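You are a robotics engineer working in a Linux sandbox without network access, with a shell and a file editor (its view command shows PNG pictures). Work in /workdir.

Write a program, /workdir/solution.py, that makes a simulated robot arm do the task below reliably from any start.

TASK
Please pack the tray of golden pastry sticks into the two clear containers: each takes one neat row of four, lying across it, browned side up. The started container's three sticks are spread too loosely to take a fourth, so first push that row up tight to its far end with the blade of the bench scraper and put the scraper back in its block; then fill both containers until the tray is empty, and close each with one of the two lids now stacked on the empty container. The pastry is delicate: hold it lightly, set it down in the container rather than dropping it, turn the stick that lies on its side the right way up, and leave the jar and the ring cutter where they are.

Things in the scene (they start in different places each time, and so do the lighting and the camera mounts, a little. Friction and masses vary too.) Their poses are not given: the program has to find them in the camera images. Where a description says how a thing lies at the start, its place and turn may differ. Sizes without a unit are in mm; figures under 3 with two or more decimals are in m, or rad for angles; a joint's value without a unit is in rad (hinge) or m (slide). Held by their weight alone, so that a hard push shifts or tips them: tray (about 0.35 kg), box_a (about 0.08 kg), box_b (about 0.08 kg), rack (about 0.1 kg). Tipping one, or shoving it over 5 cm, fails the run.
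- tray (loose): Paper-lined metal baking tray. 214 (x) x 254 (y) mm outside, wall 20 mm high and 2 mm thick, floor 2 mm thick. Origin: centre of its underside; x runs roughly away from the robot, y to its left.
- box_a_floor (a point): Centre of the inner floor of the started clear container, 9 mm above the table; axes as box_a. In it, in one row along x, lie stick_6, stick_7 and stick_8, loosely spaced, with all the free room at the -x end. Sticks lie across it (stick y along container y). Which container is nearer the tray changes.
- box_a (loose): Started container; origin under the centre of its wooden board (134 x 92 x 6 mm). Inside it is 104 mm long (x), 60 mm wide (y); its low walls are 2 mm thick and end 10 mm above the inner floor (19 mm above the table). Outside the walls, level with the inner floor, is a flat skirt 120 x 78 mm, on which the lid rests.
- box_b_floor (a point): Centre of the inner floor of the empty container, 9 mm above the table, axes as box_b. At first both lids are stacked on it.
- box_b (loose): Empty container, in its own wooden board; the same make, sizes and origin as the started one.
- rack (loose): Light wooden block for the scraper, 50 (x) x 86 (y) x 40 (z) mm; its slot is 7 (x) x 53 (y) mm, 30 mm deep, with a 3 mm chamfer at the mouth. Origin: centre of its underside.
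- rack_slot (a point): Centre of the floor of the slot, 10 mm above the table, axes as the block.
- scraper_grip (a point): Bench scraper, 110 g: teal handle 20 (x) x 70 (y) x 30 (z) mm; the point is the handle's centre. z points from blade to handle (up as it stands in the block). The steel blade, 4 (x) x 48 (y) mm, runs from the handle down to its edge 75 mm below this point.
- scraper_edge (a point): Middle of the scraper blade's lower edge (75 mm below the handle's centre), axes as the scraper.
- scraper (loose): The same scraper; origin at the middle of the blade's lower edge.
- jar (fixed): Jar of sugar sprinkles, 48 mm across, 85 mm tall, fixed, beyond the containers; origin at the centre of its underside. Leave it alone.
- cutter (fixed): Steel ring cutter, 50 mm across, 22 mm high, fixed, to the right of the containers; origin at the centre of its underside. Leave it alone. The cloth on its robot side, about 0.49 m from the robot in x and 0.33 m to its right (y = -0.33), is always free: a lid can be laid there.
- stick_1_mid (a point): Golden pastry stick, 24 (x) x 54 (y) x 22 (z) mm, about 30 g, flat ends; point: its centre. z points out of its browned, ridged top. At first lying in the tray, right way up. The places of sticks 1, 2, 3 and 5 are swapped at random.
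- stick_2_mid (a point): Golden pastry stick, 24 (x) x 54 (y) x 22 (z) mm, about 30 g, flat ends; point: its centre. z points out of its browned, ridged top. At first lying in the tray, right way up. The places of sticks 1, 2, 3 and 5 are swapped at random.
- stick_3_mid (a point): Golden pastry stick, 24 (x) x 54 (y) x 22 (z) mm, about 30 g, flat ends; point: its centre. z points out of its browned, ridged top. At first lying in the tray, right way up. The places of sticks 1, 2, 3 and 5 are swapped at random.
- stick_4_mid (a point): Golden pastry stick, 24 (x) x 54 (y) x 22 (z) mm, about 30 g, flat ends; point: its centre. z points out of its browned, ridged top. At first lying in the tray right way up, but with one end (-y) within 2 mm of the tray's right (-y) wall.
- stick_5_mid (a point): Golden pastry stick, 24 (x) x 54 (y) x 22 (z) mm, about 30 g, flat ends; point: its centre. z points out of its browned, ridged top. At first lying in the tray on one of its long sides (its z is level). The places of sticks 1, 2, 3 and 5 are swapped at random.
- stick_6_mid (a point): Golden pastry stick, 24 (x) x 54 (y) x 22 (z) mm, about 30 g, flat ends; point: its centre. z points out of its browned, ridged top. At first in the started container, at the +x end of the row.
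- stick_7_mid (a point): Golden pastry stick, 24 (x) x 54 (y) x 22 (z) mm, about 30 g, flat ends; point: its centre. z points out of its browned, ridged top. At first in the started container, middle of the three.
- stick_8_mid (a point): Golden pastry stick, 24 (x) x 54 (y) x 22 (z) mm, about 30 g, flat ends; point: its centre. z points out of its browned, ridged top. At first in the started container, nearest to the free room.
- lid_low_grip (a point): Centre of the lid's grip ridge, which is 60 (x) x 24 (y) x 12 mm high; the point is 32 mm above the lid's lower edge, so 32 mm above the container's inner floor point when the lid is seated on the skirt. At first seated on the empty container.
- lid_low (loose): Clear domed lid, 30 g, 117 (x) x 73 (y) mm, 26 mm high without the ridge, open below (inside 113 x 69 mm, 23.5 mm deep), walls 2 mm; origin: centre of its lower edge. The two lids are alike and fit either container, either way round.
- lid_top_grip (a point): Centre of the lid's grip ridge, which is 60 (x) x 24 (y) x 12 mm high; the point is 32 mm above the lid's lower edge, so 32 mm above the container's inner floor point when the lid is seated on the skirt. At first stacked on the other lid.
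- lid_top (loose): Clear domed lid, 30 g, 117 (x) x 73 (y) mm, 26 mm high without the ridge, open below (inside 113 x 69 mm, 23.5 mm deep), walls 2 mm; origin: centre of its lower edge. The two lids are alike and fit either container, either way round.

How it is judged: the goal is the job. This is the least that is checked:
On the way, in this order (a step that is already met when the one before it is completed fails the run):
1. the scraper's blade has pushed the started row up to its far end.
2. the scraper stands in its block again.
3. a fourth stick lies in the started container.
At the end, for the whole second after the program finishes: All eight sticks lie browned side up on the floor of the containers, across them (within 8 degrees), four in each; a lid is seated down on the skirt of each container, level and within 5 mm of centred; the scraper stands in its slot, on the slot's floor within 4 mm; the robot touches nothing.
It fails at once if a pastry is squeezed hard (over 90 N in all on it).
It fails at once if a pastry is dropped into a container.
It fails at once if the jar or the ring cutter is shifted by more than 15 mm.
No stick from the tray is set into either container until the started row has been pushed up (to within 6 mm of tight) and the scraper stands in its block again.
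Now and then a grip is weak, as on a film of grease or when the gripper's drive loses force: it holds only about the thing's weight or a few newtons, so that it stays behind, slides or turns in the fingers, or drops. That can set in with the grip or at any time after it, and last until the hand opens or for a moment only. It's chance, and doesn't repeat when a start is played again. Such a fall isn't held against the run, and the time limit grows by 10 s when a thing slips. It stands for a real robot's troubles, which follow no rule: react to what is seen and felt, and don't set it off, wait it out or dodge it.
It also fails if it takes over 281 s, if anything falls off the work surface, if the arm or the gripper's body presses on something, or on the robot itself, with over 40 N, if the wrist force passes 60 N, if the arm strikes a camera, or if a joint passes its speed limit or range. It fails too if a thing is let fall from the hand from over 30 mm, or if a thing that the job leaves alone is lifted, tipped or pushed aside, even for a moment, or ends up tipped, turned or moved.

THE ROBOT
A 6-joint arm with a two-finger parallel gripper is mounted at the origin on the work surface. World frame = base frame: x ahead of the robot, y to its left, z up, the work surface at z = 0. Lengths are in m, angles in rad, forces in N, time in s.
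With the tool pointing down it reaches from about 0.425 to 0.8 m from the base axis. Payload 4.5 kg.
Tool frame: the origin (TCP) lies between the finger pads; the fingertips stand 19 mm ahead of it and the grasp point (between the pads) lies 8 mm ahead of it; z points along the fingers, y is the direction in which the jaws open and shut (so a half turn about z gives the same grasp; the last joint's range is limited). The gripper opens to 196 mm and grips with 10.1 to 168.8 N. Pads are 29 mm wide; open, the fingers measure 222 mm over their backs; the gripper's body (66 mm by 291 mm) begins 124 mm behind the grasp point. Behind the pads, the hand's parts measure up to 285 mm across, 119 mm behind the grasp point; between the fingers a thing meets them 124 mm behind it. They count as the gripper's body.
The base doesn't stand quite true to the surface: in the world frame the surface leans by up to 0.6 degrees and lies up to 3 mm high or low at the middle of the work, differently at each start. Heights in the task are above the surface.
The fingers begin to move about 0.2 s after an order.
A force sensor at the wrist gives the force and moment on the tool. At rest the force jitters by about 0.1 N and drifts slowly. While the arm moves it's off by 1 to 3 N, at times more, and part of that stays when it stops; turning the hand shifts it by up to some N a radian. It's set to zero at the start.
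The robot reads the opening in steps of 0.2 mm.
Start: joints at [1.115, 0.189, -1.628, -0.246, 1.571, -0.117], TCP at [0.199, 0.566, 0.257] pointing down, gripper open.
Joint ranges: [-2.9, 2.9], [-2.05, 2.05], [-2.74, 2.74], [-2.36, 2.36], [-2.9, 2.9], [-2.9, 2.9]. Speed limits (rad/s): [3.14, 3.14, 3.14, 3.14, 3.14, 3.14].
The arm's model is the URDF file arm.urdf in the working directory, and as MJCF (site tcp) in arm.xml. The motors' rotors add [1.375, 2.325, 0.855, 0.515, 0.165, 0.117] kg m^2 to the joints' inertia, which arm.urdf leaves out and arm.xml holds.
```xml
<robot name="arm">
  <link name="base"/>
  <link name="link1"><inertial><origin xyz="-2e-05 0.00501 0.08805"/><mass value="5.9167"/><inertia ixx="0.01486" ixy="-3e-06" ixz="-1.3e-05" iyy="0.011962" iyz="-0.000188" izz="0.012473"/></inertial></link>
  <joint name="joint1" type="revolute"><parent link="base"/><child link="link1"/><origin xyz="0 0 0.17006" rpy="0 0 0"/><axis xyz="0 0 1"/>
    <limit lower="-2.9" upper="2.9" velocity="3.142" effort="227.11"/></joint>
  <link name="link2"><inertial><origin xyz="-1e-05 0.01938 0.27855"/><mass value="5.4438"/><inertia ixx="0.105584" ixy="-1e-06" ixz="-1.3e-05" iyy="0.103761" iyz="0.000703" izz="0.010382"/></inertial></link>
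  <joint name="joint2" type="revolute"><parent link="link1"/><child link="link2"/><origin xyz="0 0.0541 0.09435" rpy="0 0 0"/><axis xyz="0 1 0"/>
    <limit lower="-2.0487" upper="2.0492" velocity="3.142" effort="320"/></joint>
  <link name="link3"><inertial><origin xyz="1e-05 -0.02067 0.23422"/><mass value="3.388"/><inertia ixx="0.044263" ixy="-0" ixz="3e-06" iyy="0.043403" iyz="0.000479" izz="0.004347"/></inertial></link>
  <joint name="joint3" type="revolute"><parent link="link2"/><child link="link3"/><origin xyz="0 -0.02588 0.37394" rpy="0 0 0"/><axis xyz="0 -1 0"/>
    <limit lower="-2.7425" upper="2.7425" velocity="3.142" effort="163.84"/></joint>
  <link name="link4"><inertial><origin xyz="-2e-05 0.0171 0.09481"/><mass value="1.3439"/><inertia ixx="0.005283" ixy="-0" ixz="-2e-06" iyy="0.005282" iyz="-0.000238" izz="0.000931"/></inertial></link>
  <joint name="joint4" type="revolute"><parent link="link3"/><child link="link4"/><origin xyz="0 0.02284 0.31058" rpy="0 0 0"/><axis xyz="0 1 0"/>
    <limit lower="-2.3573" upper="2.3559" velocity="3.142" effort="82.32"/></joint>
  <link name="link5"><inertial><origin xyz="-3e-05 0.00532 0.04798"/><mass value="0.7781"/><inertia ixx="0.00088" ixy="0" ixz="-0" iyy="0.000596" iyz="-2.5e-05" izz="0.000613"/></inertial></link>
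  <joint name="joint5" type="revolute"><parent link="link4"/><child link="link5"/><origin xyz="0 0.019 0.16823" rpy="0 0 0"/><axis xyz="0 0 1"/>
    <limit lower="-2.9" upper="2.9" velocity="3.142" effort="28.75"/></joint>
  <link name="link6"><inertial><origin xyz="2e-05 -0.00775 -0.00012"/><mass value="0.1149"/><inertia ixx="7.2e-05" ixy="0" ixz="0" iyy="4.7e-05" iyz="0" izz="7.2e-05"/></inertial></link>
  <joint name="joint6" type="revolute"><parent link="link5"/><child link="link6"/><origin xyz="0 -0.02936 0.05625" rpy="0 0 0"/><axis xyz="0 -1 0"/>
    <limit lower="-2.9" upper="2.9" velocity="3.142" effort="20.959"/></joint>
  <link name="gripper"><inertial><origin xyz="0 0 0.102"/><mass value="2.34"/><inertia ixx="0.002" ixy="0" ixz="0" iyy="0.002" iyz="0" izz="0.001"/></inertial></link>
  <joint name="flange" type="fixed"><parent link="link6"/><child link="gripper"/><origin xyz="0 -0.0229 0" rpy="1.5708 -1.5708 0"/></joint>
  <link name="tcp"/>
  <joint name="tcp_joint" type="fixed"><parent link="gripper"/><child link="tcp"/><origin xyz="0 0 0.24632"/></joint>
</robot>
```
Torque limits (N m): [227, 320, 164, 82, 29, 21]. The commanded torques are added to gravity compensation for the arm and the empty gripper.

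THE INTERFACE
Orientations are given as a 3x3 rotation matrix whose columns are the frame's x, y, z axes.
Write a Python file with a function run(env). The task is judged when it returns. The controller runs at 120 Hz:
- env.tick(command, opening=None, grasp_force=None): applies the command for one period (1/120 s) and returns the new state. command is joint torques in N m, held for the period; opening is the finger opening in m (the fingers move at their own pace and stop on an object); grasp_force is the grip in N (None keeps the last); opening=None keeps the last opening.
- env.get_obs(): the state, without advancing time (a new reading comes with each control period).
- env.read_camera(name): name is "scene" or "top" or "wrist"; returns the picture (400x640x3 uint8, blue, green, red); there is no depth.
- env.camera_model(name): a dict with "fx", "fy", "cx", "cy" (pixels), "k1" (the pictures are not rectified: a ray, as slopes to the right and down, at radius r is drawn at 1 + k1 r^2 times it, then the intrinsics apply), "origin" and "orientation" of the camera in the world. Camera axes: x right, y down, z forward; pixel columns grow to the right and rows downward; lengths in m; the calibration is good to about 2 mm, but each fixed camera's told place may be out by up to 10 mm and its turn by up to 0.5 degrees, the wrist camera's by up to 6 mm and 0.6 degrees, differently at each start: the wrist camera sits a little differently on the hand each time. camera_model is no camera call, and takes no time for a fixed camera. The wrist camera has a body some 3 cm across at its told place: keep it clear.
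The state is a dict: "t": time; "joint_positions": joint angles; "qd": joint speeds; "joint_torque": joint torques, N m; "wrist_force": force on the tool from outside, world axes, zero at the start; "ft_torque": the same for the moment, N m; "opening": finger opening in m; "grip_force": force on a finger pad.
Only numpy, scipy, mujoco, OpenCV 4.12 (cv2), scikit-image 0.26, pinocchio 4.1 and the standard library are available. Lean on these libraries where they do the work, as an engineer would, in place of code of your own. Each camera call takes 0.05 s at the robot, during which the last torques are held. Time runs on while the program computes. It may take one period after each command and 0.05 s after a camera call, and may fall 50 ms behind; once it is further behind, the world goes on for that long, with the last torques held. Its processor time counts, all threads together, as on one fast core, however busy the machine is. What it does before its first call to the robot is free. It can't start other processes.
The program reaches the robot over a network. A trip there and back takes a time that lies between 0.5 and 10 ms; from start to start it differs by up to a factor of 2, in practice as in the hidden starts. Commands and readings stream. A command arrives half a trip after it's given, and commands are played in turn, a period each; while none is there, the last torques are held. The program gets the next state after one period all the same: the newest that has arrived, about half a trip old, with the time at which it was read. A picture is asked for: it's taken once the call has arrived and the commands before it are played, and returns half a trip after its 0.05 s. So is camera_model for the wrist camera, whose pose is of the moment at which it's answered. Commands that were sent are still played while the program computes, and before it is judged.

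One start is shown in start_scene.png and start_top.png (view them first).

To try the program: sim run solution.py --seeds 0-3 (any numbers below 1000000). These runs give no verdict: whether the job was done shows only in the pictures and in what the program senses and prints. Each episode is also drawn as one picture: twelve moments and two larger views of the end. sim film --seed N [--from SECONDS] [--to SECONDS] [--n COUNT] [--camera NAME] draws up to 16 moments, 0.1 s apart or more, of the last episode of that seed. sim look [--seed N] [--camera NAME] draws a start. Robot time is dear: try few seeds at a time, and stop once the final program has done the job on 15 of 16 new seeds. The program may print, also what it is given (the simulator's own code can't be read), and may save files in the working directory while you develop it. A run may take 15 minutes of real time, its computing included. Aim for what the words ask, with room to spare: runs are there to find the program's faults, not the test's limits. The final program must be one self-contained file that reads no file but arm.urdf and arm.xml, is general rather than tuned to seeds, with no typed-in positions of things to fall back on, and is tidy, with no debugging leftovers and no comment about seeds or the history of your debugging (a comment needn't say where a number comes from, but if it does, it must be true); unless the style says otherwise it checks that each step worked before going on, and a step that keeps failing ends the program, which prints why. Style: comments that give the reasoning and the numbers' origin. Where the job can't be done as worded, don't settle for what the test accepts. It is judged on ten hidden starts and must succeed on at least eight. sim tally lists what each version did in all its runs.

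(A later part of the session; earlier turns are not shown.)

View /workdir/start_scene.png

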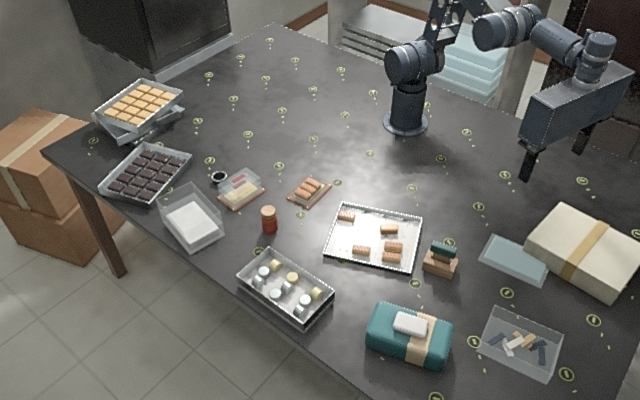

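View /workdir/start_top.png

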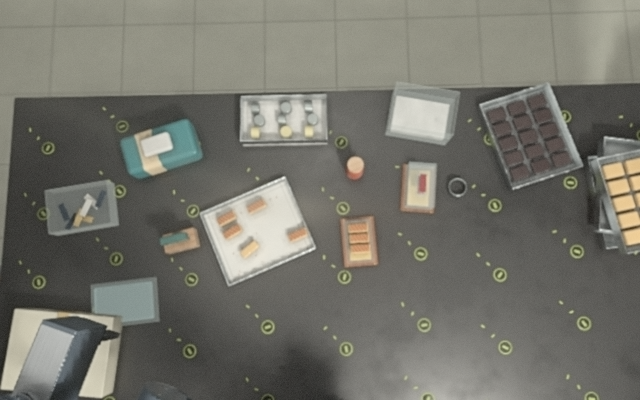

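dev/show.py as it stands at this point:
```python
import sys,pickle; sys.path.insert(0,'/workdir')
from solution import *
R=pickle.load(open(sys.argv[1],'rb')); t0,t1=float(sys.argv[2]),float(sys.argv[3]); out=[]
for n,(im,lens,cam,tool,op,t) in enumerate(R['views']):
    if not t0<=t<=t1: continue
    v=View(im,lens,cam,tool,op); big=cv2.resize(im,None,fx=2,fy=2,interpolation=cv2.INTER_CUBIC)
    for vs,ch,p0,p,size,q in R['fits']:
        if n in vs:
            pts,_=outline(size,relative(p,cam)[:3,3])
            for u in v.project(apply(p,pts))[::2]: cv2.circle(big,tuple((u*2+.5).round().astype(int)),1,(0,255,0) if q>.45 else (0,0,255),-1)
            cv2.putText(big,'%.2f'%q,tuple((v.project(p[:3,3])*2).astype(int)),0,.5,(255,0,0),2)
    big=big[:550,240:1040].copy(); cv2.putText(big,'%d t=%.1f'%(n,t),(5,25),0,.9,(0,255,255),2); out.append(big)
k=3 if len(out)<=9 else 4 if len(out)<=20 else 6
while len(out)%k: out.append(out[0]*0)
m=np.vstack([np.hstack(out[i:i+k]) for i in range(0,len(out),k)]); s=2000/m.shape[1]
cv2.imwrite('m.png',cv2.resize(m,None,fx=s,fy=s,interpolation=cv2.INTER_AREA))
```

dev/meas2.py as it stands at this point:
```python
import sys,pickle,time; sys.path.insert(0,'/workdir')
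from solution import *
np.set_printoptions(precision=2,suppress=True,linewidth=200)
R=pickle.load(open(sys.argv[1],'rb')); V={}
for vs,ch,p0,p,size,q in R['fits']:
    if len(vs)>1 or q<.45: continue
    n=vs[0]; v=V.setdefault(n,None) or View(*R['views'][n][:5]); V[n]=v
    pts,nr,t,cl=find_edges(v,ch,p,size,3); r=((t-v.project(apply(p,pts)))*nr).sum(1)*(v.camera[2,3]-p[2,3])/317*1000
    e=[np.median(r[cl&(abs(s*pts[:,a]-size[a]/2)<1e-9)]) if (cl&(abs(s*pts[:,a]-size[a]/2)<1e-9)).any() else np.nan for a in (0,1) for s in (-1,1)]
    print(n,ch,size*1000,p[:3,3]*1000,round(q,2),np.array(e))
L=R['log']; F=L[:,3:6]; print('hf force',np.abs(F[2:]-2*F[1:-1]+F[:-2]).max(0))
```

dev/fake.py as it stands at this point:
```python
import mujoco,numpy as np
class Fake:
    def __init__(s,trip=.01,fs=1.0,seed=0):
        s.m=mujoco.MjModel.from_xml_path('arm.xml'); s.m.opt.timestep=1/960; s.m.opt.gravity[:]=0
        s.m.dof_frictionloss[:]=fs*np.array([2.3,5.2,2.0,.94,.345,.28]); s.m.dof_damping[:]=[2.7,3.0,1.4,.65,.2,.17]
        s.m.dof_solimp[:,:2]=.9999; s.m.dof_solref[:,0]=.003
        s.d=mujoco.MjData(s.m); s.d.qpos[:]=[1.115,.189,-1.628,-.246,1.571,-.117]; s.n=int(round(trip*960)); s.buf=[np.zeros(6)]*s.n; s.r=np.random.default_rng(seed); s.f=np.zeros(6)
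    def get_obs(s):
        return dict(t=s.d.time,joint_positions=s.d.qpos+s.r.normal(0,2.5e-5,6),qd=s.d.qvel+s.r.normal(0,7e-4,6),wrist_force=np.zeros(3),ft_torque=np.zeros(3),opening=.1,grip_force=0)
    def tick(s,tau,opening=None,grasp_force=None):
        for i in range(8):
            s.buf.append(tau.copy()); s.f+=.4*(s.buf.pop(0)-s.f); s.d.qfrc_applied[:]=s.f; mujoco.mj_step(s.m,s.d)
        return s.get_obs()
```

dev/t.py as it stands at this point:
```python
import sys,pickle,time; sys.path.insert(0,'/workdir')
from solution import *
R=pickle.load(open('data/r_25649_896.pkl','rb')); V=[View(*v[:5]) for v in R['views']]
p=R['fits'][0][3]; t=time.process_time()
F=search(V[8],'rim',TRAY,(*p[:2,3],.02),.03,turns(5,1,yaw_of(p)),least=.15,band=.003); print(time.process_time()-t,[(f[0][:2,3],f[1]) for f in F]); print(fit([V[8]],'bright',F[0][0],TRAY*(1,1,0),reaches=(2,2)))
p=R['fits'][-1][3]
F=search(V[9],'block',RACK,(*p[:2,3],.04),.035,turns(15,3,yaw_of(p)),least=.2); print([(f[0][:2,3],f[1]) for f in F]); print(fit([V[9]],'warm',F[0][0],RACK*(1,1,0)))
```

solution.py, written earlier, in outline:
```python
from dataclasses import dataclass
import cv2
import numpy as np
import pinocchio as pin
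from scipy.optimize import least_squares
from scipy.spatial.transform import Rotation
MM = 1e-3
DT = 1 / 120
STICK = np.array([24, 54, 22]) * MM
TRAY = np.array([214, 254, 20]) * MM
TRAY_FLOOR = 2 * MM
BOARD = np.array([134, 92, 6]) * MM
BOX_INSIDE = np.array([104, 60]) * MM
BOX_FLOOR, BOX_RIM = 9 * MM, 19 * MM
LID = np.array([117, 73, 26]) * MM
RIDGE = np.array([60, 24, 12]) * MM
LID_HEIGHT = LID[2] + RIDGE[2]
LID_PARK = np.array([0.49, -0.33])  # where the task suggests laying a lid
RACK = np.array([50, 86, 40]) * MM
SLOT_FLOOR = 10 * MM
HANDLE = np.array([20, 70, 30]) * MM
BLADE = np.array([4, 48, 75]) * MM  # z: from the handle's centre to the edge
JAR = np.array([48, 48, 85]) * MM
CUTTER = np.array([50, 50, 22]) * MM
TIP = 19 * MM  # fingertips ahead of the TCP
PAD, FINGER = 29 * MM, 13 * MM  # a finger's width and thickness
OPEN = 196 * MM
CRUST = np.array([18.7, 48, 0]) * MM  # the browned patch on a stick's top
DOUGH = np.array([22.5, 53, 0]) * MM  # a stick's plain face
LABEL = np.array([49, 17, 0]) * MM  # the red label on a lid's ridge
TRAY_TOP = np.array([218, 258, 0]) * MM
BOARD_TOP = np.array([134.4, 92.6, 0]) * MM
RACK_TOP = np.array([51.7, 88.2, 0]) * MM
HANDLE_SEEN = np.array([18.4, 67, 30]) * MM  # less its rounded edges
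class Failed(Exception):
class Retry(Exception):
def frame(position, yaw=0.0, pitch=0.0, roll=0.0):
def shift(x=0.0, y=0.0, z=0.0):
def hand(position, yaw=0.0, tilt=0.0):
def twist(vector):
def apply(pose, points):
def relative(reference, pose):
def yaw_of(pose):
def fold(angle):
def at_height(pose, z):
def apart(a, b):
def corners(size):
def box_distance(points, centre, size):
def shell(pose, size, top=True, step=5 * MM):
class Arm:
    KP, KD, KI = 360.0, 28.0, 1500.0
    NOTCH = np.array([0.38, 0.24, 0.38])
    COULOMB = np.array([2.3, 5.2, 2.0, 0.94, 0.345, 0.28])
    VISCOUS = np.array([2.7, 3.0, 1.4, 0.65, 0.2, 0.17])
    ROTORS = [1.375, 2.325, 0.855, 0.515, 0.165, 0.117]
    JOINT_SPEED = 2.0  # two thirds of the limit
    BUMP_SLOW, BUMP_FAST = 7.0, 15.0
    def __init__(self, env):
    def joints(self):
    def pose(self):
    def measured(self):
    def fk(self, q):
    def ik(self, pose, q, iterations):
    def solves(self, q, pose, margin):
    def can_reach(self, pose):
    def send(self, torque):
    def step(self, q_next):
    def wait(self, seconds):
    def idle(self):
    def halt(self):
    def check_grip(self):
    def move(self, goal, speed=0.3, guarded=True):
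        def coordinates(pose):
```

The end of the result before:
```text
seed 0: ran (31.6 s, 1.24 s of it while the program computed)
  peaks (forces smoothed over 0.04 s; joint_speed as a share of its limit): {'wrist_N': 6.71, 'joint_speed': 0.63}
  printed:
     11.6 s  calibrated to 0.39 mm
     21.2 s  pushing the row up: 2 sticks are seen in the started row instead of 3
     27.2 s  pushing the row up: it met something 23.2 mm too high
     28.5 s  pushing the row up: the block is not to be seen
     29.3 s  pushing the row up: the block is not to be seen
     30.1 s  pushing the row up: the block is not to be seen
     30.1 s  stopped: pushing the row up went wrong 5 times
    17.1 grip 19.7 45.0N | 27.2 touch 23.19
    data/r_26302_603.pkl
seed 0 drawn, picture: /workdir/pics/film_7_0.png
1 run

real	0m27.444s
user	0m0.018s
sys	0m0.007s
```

```bash
cd /workdir; python3 dev/show.py data/r_26302_603.pkl 12 66; python3 dev/meas2.py data/r_26302_603.pkl | tail -22; sim film --seed 0 --from 20 --to 28 --n 12 --camera wrist
```

View /workdir/m.png

```text
8 bright [218. 258.   0.] [524.33  69.54  20.  ] 1.0 [-0.02 -0.01 -0.02 -0.03]
8 brown [18.7 48.   0. ] [602.49 113.45  24.  ] 0.95 [ 0.17  0.13 -0.08 -0.11]
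8 brown [18.7 48.   0. ] [575.04  26.3   24.  ] 1.0 [ 0.15  0.17  0.   -0.02]
8 brown [18.7 48.   0. ] [452.36 -10.23  24.  ] 0.95 [0.11 0.15 0.22 0.28]
8 brown [18.7 48.   0. ] [565.06 127.98  24.  ] 0.97 [ 0.19  0.32 -0.01  0.04]
8 warm [22.5 53.   0. ] [503.92 126.56  26.  ] 0.92 [0.66 0.7  0.17 0.01]
9 warm [51.7 88.2  0. ] [536.3  434.92  40.  ] 0.86 [-0.09 -0.12 -0.01 -0.07]
9 teal [18.4 67.  30. ] [536.3  434.97  85.  ] 0.94 [0.2  0.2  0.15 0.17]
10 warm [134.4  92.6   0. ] [ 545.19 -312.17    6.  ] 0.94 [ 0.19  0.21 -0.02  0.13]
10 brown [18.7 48.   0. ] [ 524.42 -316.08   31.  ] 0.97 [0.17 0.2  0.16 0.38]
10 brown [18.7 48.   0. ] [ 555.66 -312.9    31.  ] 0.95 [ 0.03 -0.01  0.46  0.38]
10 brown [18.7 48.   0. ] [ 582.76 -311.3    31.  ] 0.95 [0.06 0.11 0.43 0.28]
11 warm [51.7 88.2  0. ] [536.38 434.61  40.  ] 0.96 [ 0.21  0.14 -0.01 -0.06]
hf force [3.63 4.6  3.87]
picture: /workdir/pics/part_1_0.png
```

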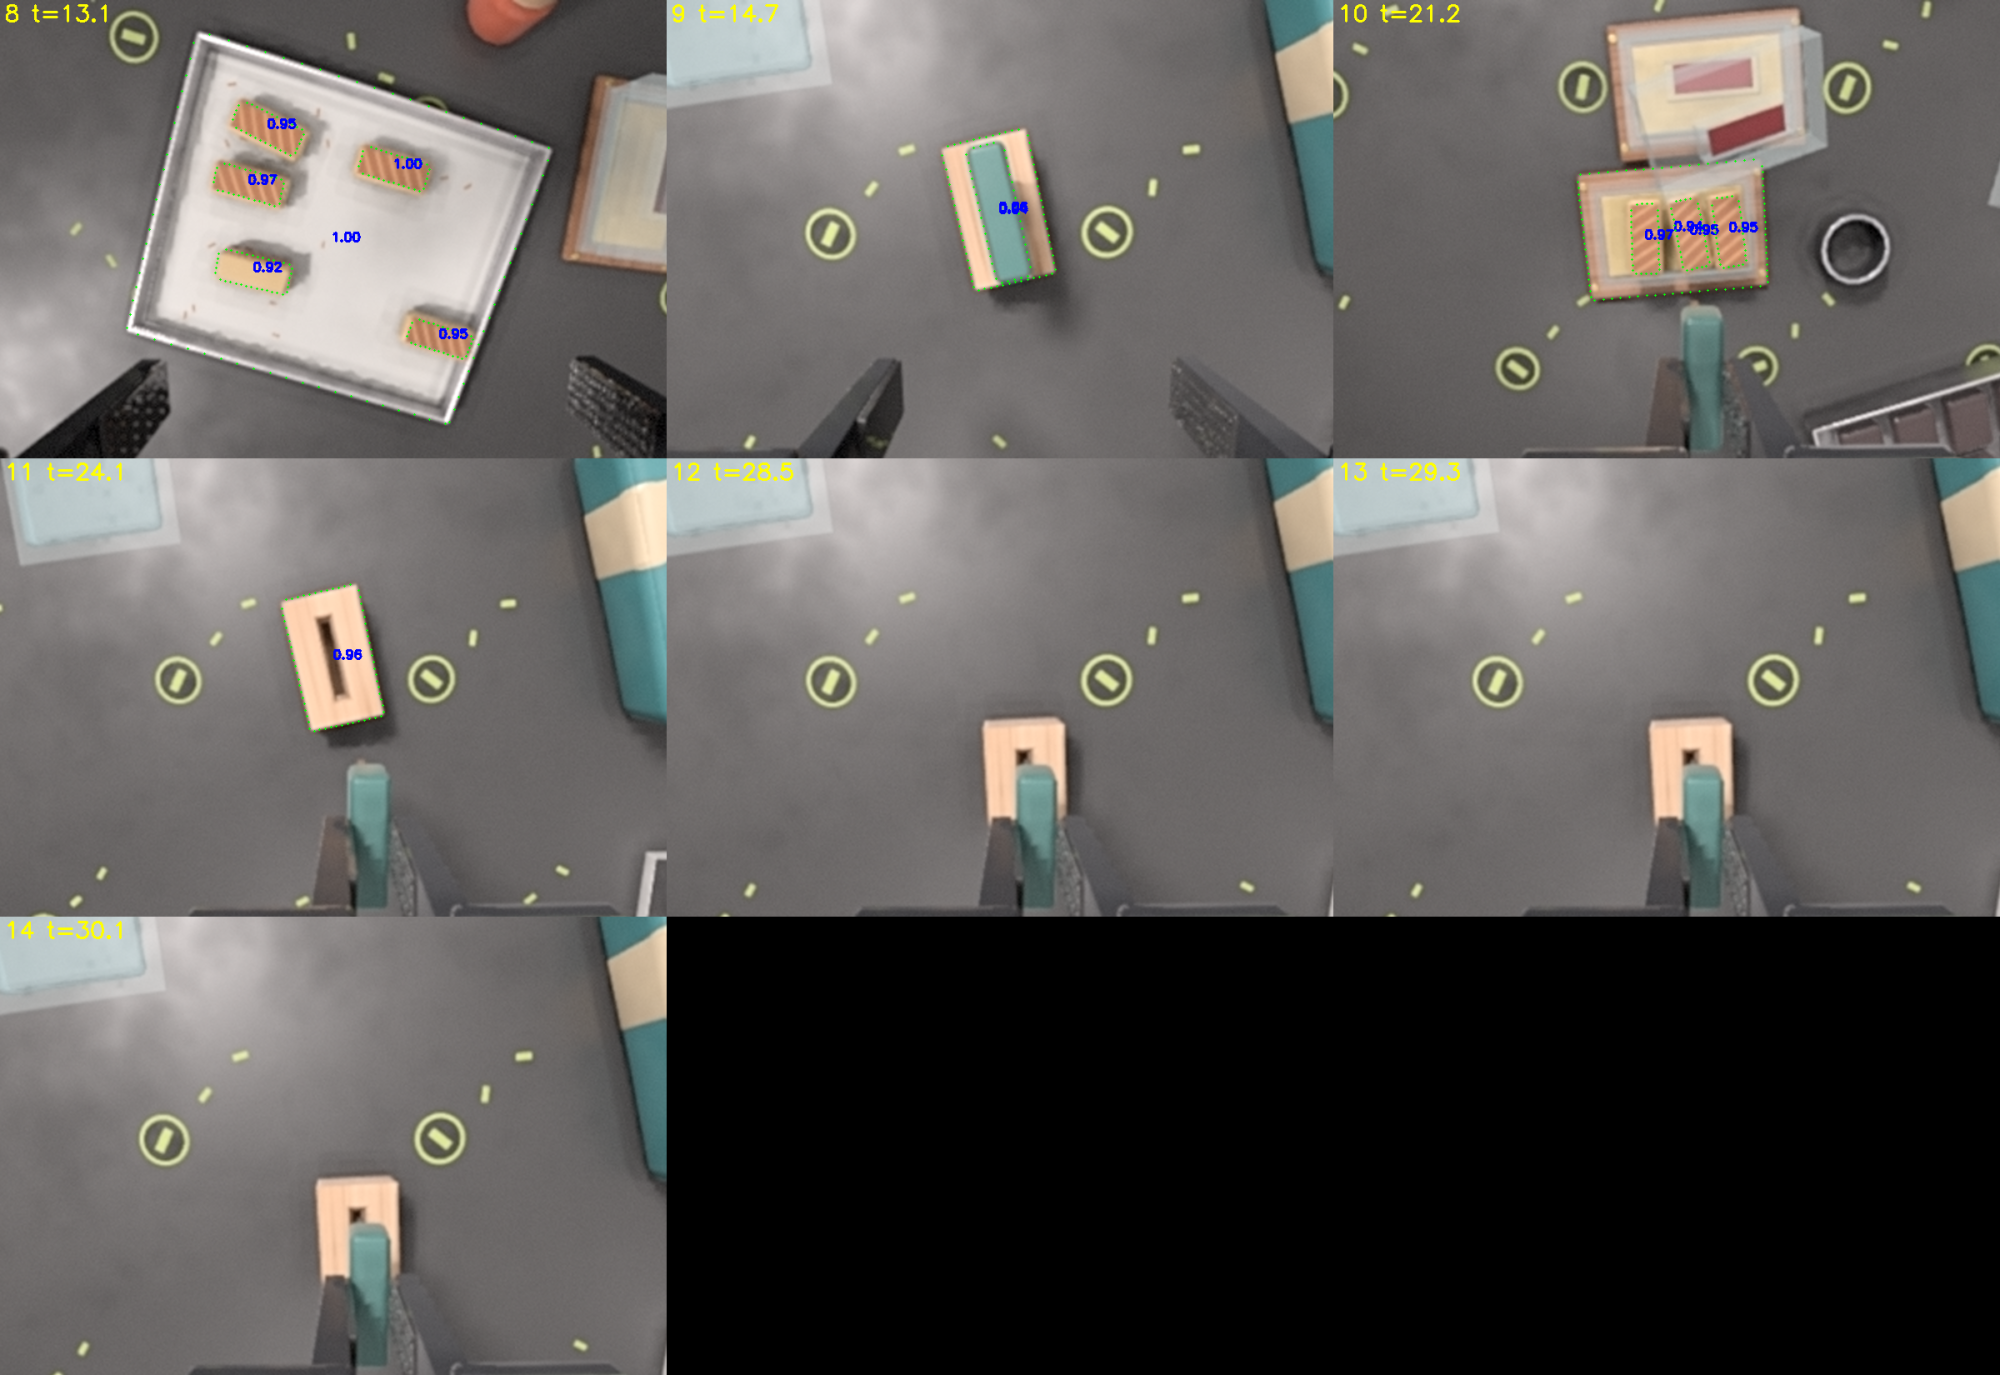

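```bash
cd /workdir; cat > dev/trace.py <<'EOF'
import sys,pickle; sys.path[:0]=['/workdir','/workdir/dev']
from solution import *; from fake import Fake
np.set_printoptions(precision=1,suppress=True,linewidth=200)
R=pickle.load(open(sys.argv[1],'rb')); L=R['log']; a=Arm(Fake())
for l in L[(L[:,0]>float(sys.argv[2]))&(L[:,0]<float(sys.argv[3]))][::int(sys.argv[4])]:
    print('%.2f'%l[0],a.fk(l[6:12])[:3,3]*1000,(a.fk(l[6:12])-a.fk(l[12:18]))[:3,3]*1000,'F',l[3:6],'op %.1f %.1fN'%(l[1]*1000,l[2]))
EOF
python3 dev/trace.py data/r_26302_603.pkl 17 29 24; grep -n "def cross" -A24 solution.py; grep -n "def take(" -A10 solution.py
```

```text
17.01 [536.3 434.5  97. ] [-0.  0.  0.] F [-0.8  0.2 -0.2] op 19.7 45.0N
17.21 [536.  434.3  98. ] [-0.3 -0.1 -1. ] F [-1.2 -0.1 -3. ] op 20.0 8.1N
17.41 [536.2 434.4 111.9] [-0.1  0.1 -0.8] F [-1.5 -0.3 -1.7] op 20.0 3.4N
17.61 [536.  434.2 129.4] [-0.3  0.  -0.8] F [-1.1  1.  -1.6] op 19.1 45.0N
17.81 [536.1 434.3 136.8] [-0.2  0.1 -0.1] F [-1.4  0.3 -0.9] op 19.1 45.0N
18.01 [535.9 434.1 147.5] [-0.4  0.  -2.5] F [-1.9  0.7 -6.1] op 19.1 45.0N
18.21 [536.1 434.3 182. ] [-0.2  0.4  0.5] F [-2.1 -0.4  2.2] op 19.1 45.0N
18.41 [536.  432.5 181.5] [-0.3  0.1 -0.5] F [-1.3  0.6 -1.4] op 19.1 45.0N
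18.61 [536.6 419.6 181.8] [-0.1  1.  -0.2] F [-1.7  2.7 -2. ] op 19.1 45.0N
18.81 [537.5 384.9 181.7] [-0.1  2.  -0. ] F [-0.2  4.2 -1. ] op 19.1 45.0N
19.01 [539.  324.9 181.4] [-0.1  2.9  0. ] F [-1.6  0.2 -2.8] op 19.1 45.0N
19.21 [541.1 241.5 180.9] [-0.1  3.7  0.1] F [-2.2  1.4  0.2] op 19.1 45.0N
19.41 [543.6 140.2 180.3] [-0.1  4.2  0. ] F [-1.4  0.3 -3.5] op 19.1 45.0N
19.61 [546.3  29.3 179.7] [-0.2  4.3  0. ] F [-0.2  1.9 -3.8] op 19.1 45.0N
19.81 [549.2 -81.7 178.9] [-0.   4.2 -0.1] F [-1.4 -1.2 -2.6] op 19.1 45.0N
20.01 [ 552.2 -182.7  178.7] [0.4 4.4 0.3] F [-0.  -0.1 -1.9] op 19.1 44.9N
20.21 [ 553.9 -267.3  177.9] [ 0.1  3.1 -0. ] F [-2.4 -1.8 -0.9] op 19.1 45.0N
20.41 [ 555.3 -328.1  177.4] [-0.   2.1 -0.2] F [-0.8 -0.8 -1.9] op 19.1 45.0N
20.61 [ 556.2 -363.8  177.3] [ 0.   1.2 -0.1] F [ 0.2 -1.  -2.3] op 19.1 45.0N
20.81 [ 556.6 -377.6  177.3] [ 0.1  0.4 -0. ] F [-1.5 -0.8 -1.3] op 19.1 45.0N
21.01 [ 556.7 -379.1  177.3] [0.1 0.3 0. ] F [-1.1  0.1 -1.5] op 19.1 45.0N
21.27 [ 556.5 -378.9  178.1] [-0.1  0.4 -1.2] F [-0.4  0.4 -4.5] op 19.1 45.0N
21.47 [ 556.8 -379.1  192.5] [0.2 0.3 0.2] F [-1.1  0.2  0.2] op 19.1 45.0N
21.67 [ 556.  -377.5  191.7] [-0.6 -0.5 -0.6] F [-1.  -0.6 -2.4] op 19.1 45.0N
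21.87 [ 556.3 -359.6  191.8] [-0.1 -1.4 -0.1] F [-0.4 -1.6  0. ] op 19.1 45.0N
22.07 [ 556.2 -315.6  191.3] [-0.  -2.4 -0. ] F [-0.  -2.  -0.1] op 19.1 45.0N
22.27 [ 555.9 -244.   190.2] [-0.1 -3.5  0. ] F [-0.6 -1.1 -0. ] op 19.1 45.0N
22.47 [ 555.5 -149.1  188.9] [-0.1 -4.3  0.1] F [-2.4  0.1 -1.7] op 19.1 45.0N
22.67 [555.1 -40.  187.3] [-0.1 -4.6  0.1] F [-0.4  0.3 -1.1] op 19.1 45.0N
22.87 [554.5  71.5 185.3] [-0.1 -4.5 -0.2] F [ 1.2  3.2 -2.4] op 19.1 45.0N
23.07 [554.3 173.5 184. ] [ 0.  -3.9 -0. ] F [-2.6  1.7  1.4] op 19.1 45.0N
23.27 [554.1 255.6 182.9] [ 0.2 -3.   0.1] F [-1.9  1.2 -1. ] op 19.1 45.0N
23.47 [553.8 311.2 182. ] [ 0.1 -1.8  0. ] F [-1.1  0.4 -1.7] op 19.1 45.0N
23.67 [553.6 339.  181.6] [ 0.1 -0.8 -0. ] F [-2.5  1.9 -1.7] op 19.1 45.0N
23.87 [553.6 345.8 181.5] [ 0.  -0.2  0. ] F [-0.8  0.7 -1.9] op 19.1 45.0N
24.07 [553.6 345.8 181.5] [ 0.  -0.2 -0. ] F [-0.8  0.2 -1.7] op 19.1 45.0N
24.32 [550.4 360.6 175.4] [ 0.2 -2.7  0.3] F [-0.2 -4.   2. ] op 19.1 45.0N
24.52 [539.8 415.3 155.8] [ 0.  -1.4  0.4] F [-2.5  1.  -1.2] op 19.1 45.0N
24.73 [536.5 434.  149. ] [0.  0.2 0.1] F [-1.5  0.4 -0.6] op 19.1 45.0N
24.93 [536.2 433.8 142.1] [-0.2 -0.1 -0.1] F [-1.3  0.1 -3.5] op 19.1 45.0N
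25.12 [536.3 433.8 142. ] [-0.1  0.  -0.1] F [-1.1 -0.  -1.7] op 19.1 45.0N
25.32 [536.4 433.9 140.3] [-0.   0.   0.1] F [-1.6  0.3 -1.4] op 19.1 45.0N
25.52 [536.4 433.9 137.9] [-0.   0.   0.1] F [-1.  -0.1 -1.3] op 19.1 45.0N
25.73 [536.4 433.9 135.5] [-0.   0.1  0.2] F [-1.7  0.  -0.8] op 19.1 45.0N
25.93 [536.4 433.9 133.1] [-0.   0.   0.1] F [-1.2 -0.  -1.3] op 19.1 45.0N
26.12 [536.4 433.9 130.7] [-0.   0.   0.1] F [-0.8 -0.2 -1. ] op 19.1 45.0N
26.32 [536.4 433.9 128.3] [0.  0.  0.1] F [-1.5 -0.2 -1.7] op 19.1 45.0N
26.52 [536.4 433.9 125.8] [-0. -0.  0.] F [-1.3  0.3 -1.6] op 19.1 45.0N
26.73 [536.4 433.9 123.4] [-0.  -0.   0.1] F [-1.5 -0.3 -1.6] op 19.1 45.0N
26.93 [536.4 433.9 121. ] [-0.  -0.   0.1] F [-1.5  0.2 -1.6] op 19.1 45.0N
27.12 [537.  434.3 120.3] [0.1 0.1 0. ] F [-1.4  0.2  1.5] op 19.1 45.0N
27.32 [536.5 434.  124.1] [-0.4 -0.2 -1.7] F [-0.8  0.8 -4.4] op 19.1 45.0N
27.52 [536.6 434.  135.2] [-0.2 -0.1 -0.1] F [-1.6  0.1 -2.5] op 19.1 45.0N
27.73 [536.8 434.2 149. ] [-0.   0.1  0.2] F [-1.5  0.1  1.9] op 19.1 45.0N
27.93 [539.1 420.  148.6] [-0.9  2.5 -0.3] F [-1.7  3.5 -2.1] op 19.1 45.0N
28.12 [550.2 363.7 148.5] [-0.3  1.2 -0.1] F [ 0.  -1.9 -0.7] op 19.1 45.0N
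28.32 [553.7 345.7 148.5] [ 0.1 -0.3  0. ] F [-0.1 -0.2 -1.2] op 19.1 45.0N
28.58 [553.6 345.6 148.8] [-0.  -0.3 -0.6] F [-0.2  0.4 -4.1] op 19.1 45.0N
28.78 [553.7 345.6 163.4] [ 0.  -0.2  0.1] F [-1.3  0.1  1.9] op 19.1 45.0N
28.98 [553.3 345.5 152.6] [-0.3 -0.4  0.2] F [ 0.1  0.3 -3.5] op 19.1 45.0N
902:    def cross(self, goal, opening=None):
903-        """Up and across to above the goal, no higher than need be, so that a slip is a short fall."""
904-        arm = self.arm
905-        arm.idle()
906-        radius, hang = max(opening or 0, arm.obs["opening"]) / 2 + FINGER + PAD / 2, TIP
907-        if self.load is not None:
908-            radius, hang = max(radius, self.load.radius), self.load.hang
909-        start = arm.pose
910-        points, way = self.obstacles(), goal[:2, 3] - start[:2, 3]
911-        along = np.clip((points[:, :2] - start[:2, 3]) @ way / (way @ way + 1e-12), 0, 1)
912-        near = np.linalg.norm(points[:, :2] - start[:2, 3] - along[:, None] * way, axis=1)
913-        height = points[near < radius + 12 * MM, 2].max(initial=STICK[0]) + hang + 12 * MM
914-        if min(-start[2, 2], -goal[2, 2]) < 0.95:
915-            height = max(height, 0.075)  # a slanted hand's body then passes above the scraper
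916-        arm.rise(height, 0.15)
917-        if opening is not None:
918-            arm.opening = opening
919-        arm.move(at_height(goal, max(height, goal[2, 3])))
920-        if opening is not None:
921-            arm.set_fingers(opening)
922-
923-    def travel(self, goal, opening=None):
924-        self.cross(goal, opening)
925-        self.arm.move(goal, 0.12)
926-
934:    def take(self, thing, width, force, radius, hang):
935-        """Close the fingers, which centres the thing between them and squares it to them."""
936-        self.arm.wait(0.1)
937-        self.arm.grip(width, force)
938-        offset = relative(self.arm.measured, thing)
939-        offset[1, 3] = 0
940-        self.load = Load(offset, radius, hang)
941-
942-    def tool_for(self, thing):
943-        """The tool pose that puts the held thing at a pose."""
944-        return thing @ np.linalg.inv(self.load.offset)
```

```bash
cd /workdir; python3 dev/trace.py data/r_26302_603.pkl 17.05 17.65 3; cat > dev/t.py <<'EOF'
import sys,pickle,time; sys.path.insert(0,'/workdir')
from solution import *
np.set_printoptions(precision=1,suppress=True,linewidth=200); out=[]
for f,ns in (('data/r_26062_603.pkl',(10,11,12)),('data/r_26302_603.pkl',(10,11,12))):
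  R=pickle.load(open(f,'rb'))
  for n in ns:
    v=View(*R['views'][n][:5]); held=v.tool@np.linalg.inv(hand((0,0,.007),np.pi/2)); res=[]
    for s in (0,.012,.024,.036):
        p,q=fit([v],'teal',held@shift(z=-s),HANDLE_SEEN,(.001,.005,.01,.15,0,0)); r=relative(held,p); res.append((q,p)); print(n,r[:3,3]*1000,np.degrees(pin.rpy.matrixToRpy(r[:3,:3])),round(q,2))
    im=R['views'][n][0].copy(); im[v.visible==0]=im[v.visible==0]//2+[60,0,0]
    big=cv2.resize(im,None,fx=5,fy=5,interpolation=cv2.INTER_CUBIC); p=max(res,key=lambda r:r[0])[1]
    for u in v.project(apply(p,outline(HANDLE_SEEN,relative(p,v.camera)[:3,3])[0])): cv2.circle(big,tuple((u*5+2).round().astype(int)),1,(0,0,255),-1)
    out.append(big[800:1400,1550:1870])
cv2.imwrite('m.png',np.hstack(out))
EOF
python3 dev/t.py
```

View /workdir/m.png

```text
17.06 [536.3 434.5  97.1] [0. 0. 0.] F [-0.9  0.4 -0.1] op 19.7 45.0N
17.08 [536.3 434.5  97. ] [0. 0. 0.] F [-0.8  0.3 -0.1] op 19.7 45.0N
17.11 [536.3 434.5  97.1] [ 0.   0.1 -0. ] F [-0.9  0.3 -0.1] op 19.7 45.0N
17.13 [536.3 434.5  97.1] [-0.   0.1 -0.2] F [-0.8  0.4 -1.7] op 19.7 45.0N
17.16 [536.2 434.4  97.1] [-0.1  0.  -0.5] F [-1.1  0.4 -2.2] op 19.7 45.0N
17.18 [536.1 434.3  97.3] [-0.2 -0.1 -0.9] F [-1.3  0.2 -2.8] op 20.0 19.1N
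17.21 [536.  434.3  98. ] [-0.3 -0.1 -1. ] F [-1.2 -0.1 -3. ] op 20.0 8.1N
17.23 [536.  434.3  98.9] [-0.3 -0.1 -1.1] F [-1.1 -0.6 -2.1] op 20.0 4.6N
17.26 [536.  434.3 100.2] [-0.3 -0.1 -1.1] F [-1.5 -0.3 -1.7] op 20.0 3.8N
17.28 [536.1 434.3 101.8] [-0.2 -0.  -1. ] F [-1.4  0.2 -1.2] op 20.0 3.6N
17.31 [536.2 434.3 103.5] [-0.1 -0.  -0.9] F [-2.4  0.  -1.3] op 20.0 3.5N
17.33 [536.2 434.4 105.4] [-0.1 -0.  -0.8] F [-1.2 -0.1 -1.7] op 20.0 3.5N
17.36 [536.3 434.4 107.5] [-0.1  0.  -0.8] F [-1.8 -0.6 -1.4] op 20.0 3.4N
17.38 [536.2 434.4 109.6] [-0.1  0.1 -0.8] F [-1.2 -0.6 -1.8] op 20.0 3.4N
17.41 [536.2 434.4 111.9] [-0.1  0.1 -0.8] F [-1.5 -0.3 -1.7] op 20.0 3.4N
17.43 [536.2 434.4 114.3] [-0.1  0.1 -0.7] F [-1.7 -0.3 -1.8] op 20.0 3.4N
17.46 [536.2 434.4 116.7] [-0.1  0.1 -0.7] F [-1.4  0.  -1.5] op 20.0 3.4N
17.48 [536.3 434.4 119.1] [-0.   0.1 -0.7] F [-0.5  0.3 -1.5] op 20.0 3.4N
17.51 [536.3 434.4 121.4] [-0.   0.1 -0.7] F [-0.8  0.2 -2.2] op 19.1 45.2N
17.53 [536.2 434.3 123.6] [-0.1  0.1 -0.7] F [-0.8  0.8 -3.1] op 19.1 45.0N
17.56 [536.1 434.3 125.6] [-0.2  0.  -0.8] F [-1.8  0.9 -2.9] op 19.1 45.0N
17.58 [536.1 434.3 127.6] [-0.2  0.  -0.8] F [-1.2  0.4 -1.9] op 19.1 45.0N
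17.61 [536.  434.2 129.4] [-0.3  0.  -0.8] F [-1.1  1.  -1.6] op 19.1 45.0N
17.63 [536.1 434.2 131.2] [-0.3  0.  -0.7] F [-1.1  0.9 -1.7] op 19.1 45.0N
10 [  0.3  -2.2 -10.7] [0.9 0.  0. ] 0.89
10 [  0.5  -2.9 -13.9] [1.6 0.  0. ] 0.95
10 [  0.7  -3.4 -16.9] [0.9 0.  0. ] 0.92
10 [  0.9  -4.1 -21.1] [0. 0. 0.] 0.92
11 [ 0.2 -1.7 -8. ] [2.6 0.  0. ] 0.92
11 [  0.4  -2.5 -12. ] [1.9 0.  0. ] 0.89
11 [  0.7  -3.6 -19.2] [-1.8  0.   0. ] 0.81
11 [  0.9  -4.8 -24.1] [0.4 0.  0. ] 0.82
12 [ 0.1 -1.7 -6.9] [2.6 0.  0. ] 0.92
12 [ 0.2 -2.2 -8.1] [3.2 0.  0. ] 0.92
12 [  0.4  -2.8 -12.6] [1.7 0.  0. ] 0.86
12 [  0.5  -3.6 -16.6] [1.1 0.  0. ] 0.81
10 [ -0.5  -2.5 -11.3] [8.1 0.  0. ] 0.84
10 [  0.1  -2.8 -21.8] [-6.5  0.   0. ] 0.92
10 [  0.3  -2.  -31.4] [6.1 0.  0. ] 0.82
10 [  0.4  -2.3 -34. ] [4.8 0.  0. ] 0.98
11 [-0.7 -2.3 -9.5] [8.1 0.  0. ] 0.8
11 [ -0.3  -2.1 -18.4] [-7.  0.  0.] 0.92
11 [  0.1  -2.9 -23. ] [-7.8  0.   0. ] 1.0
11 [  0.1  -3.2 -24.8] [-6.7  0.   0. ] 0.95
12 [ -0.2  -3.4 -18.3] [ 7.8 -0.   0. ] 0.71
12 [  0.2  -2.3 -32.8] [ 4.3 -0.   0. ] 0.75
12 [  0.3  -2.7 -34.3] [ 4.5 -0.   0. ] 0.89
12 [  0.4  -3.1 -36.5] [ 4. -0.  0.] 0.93
```

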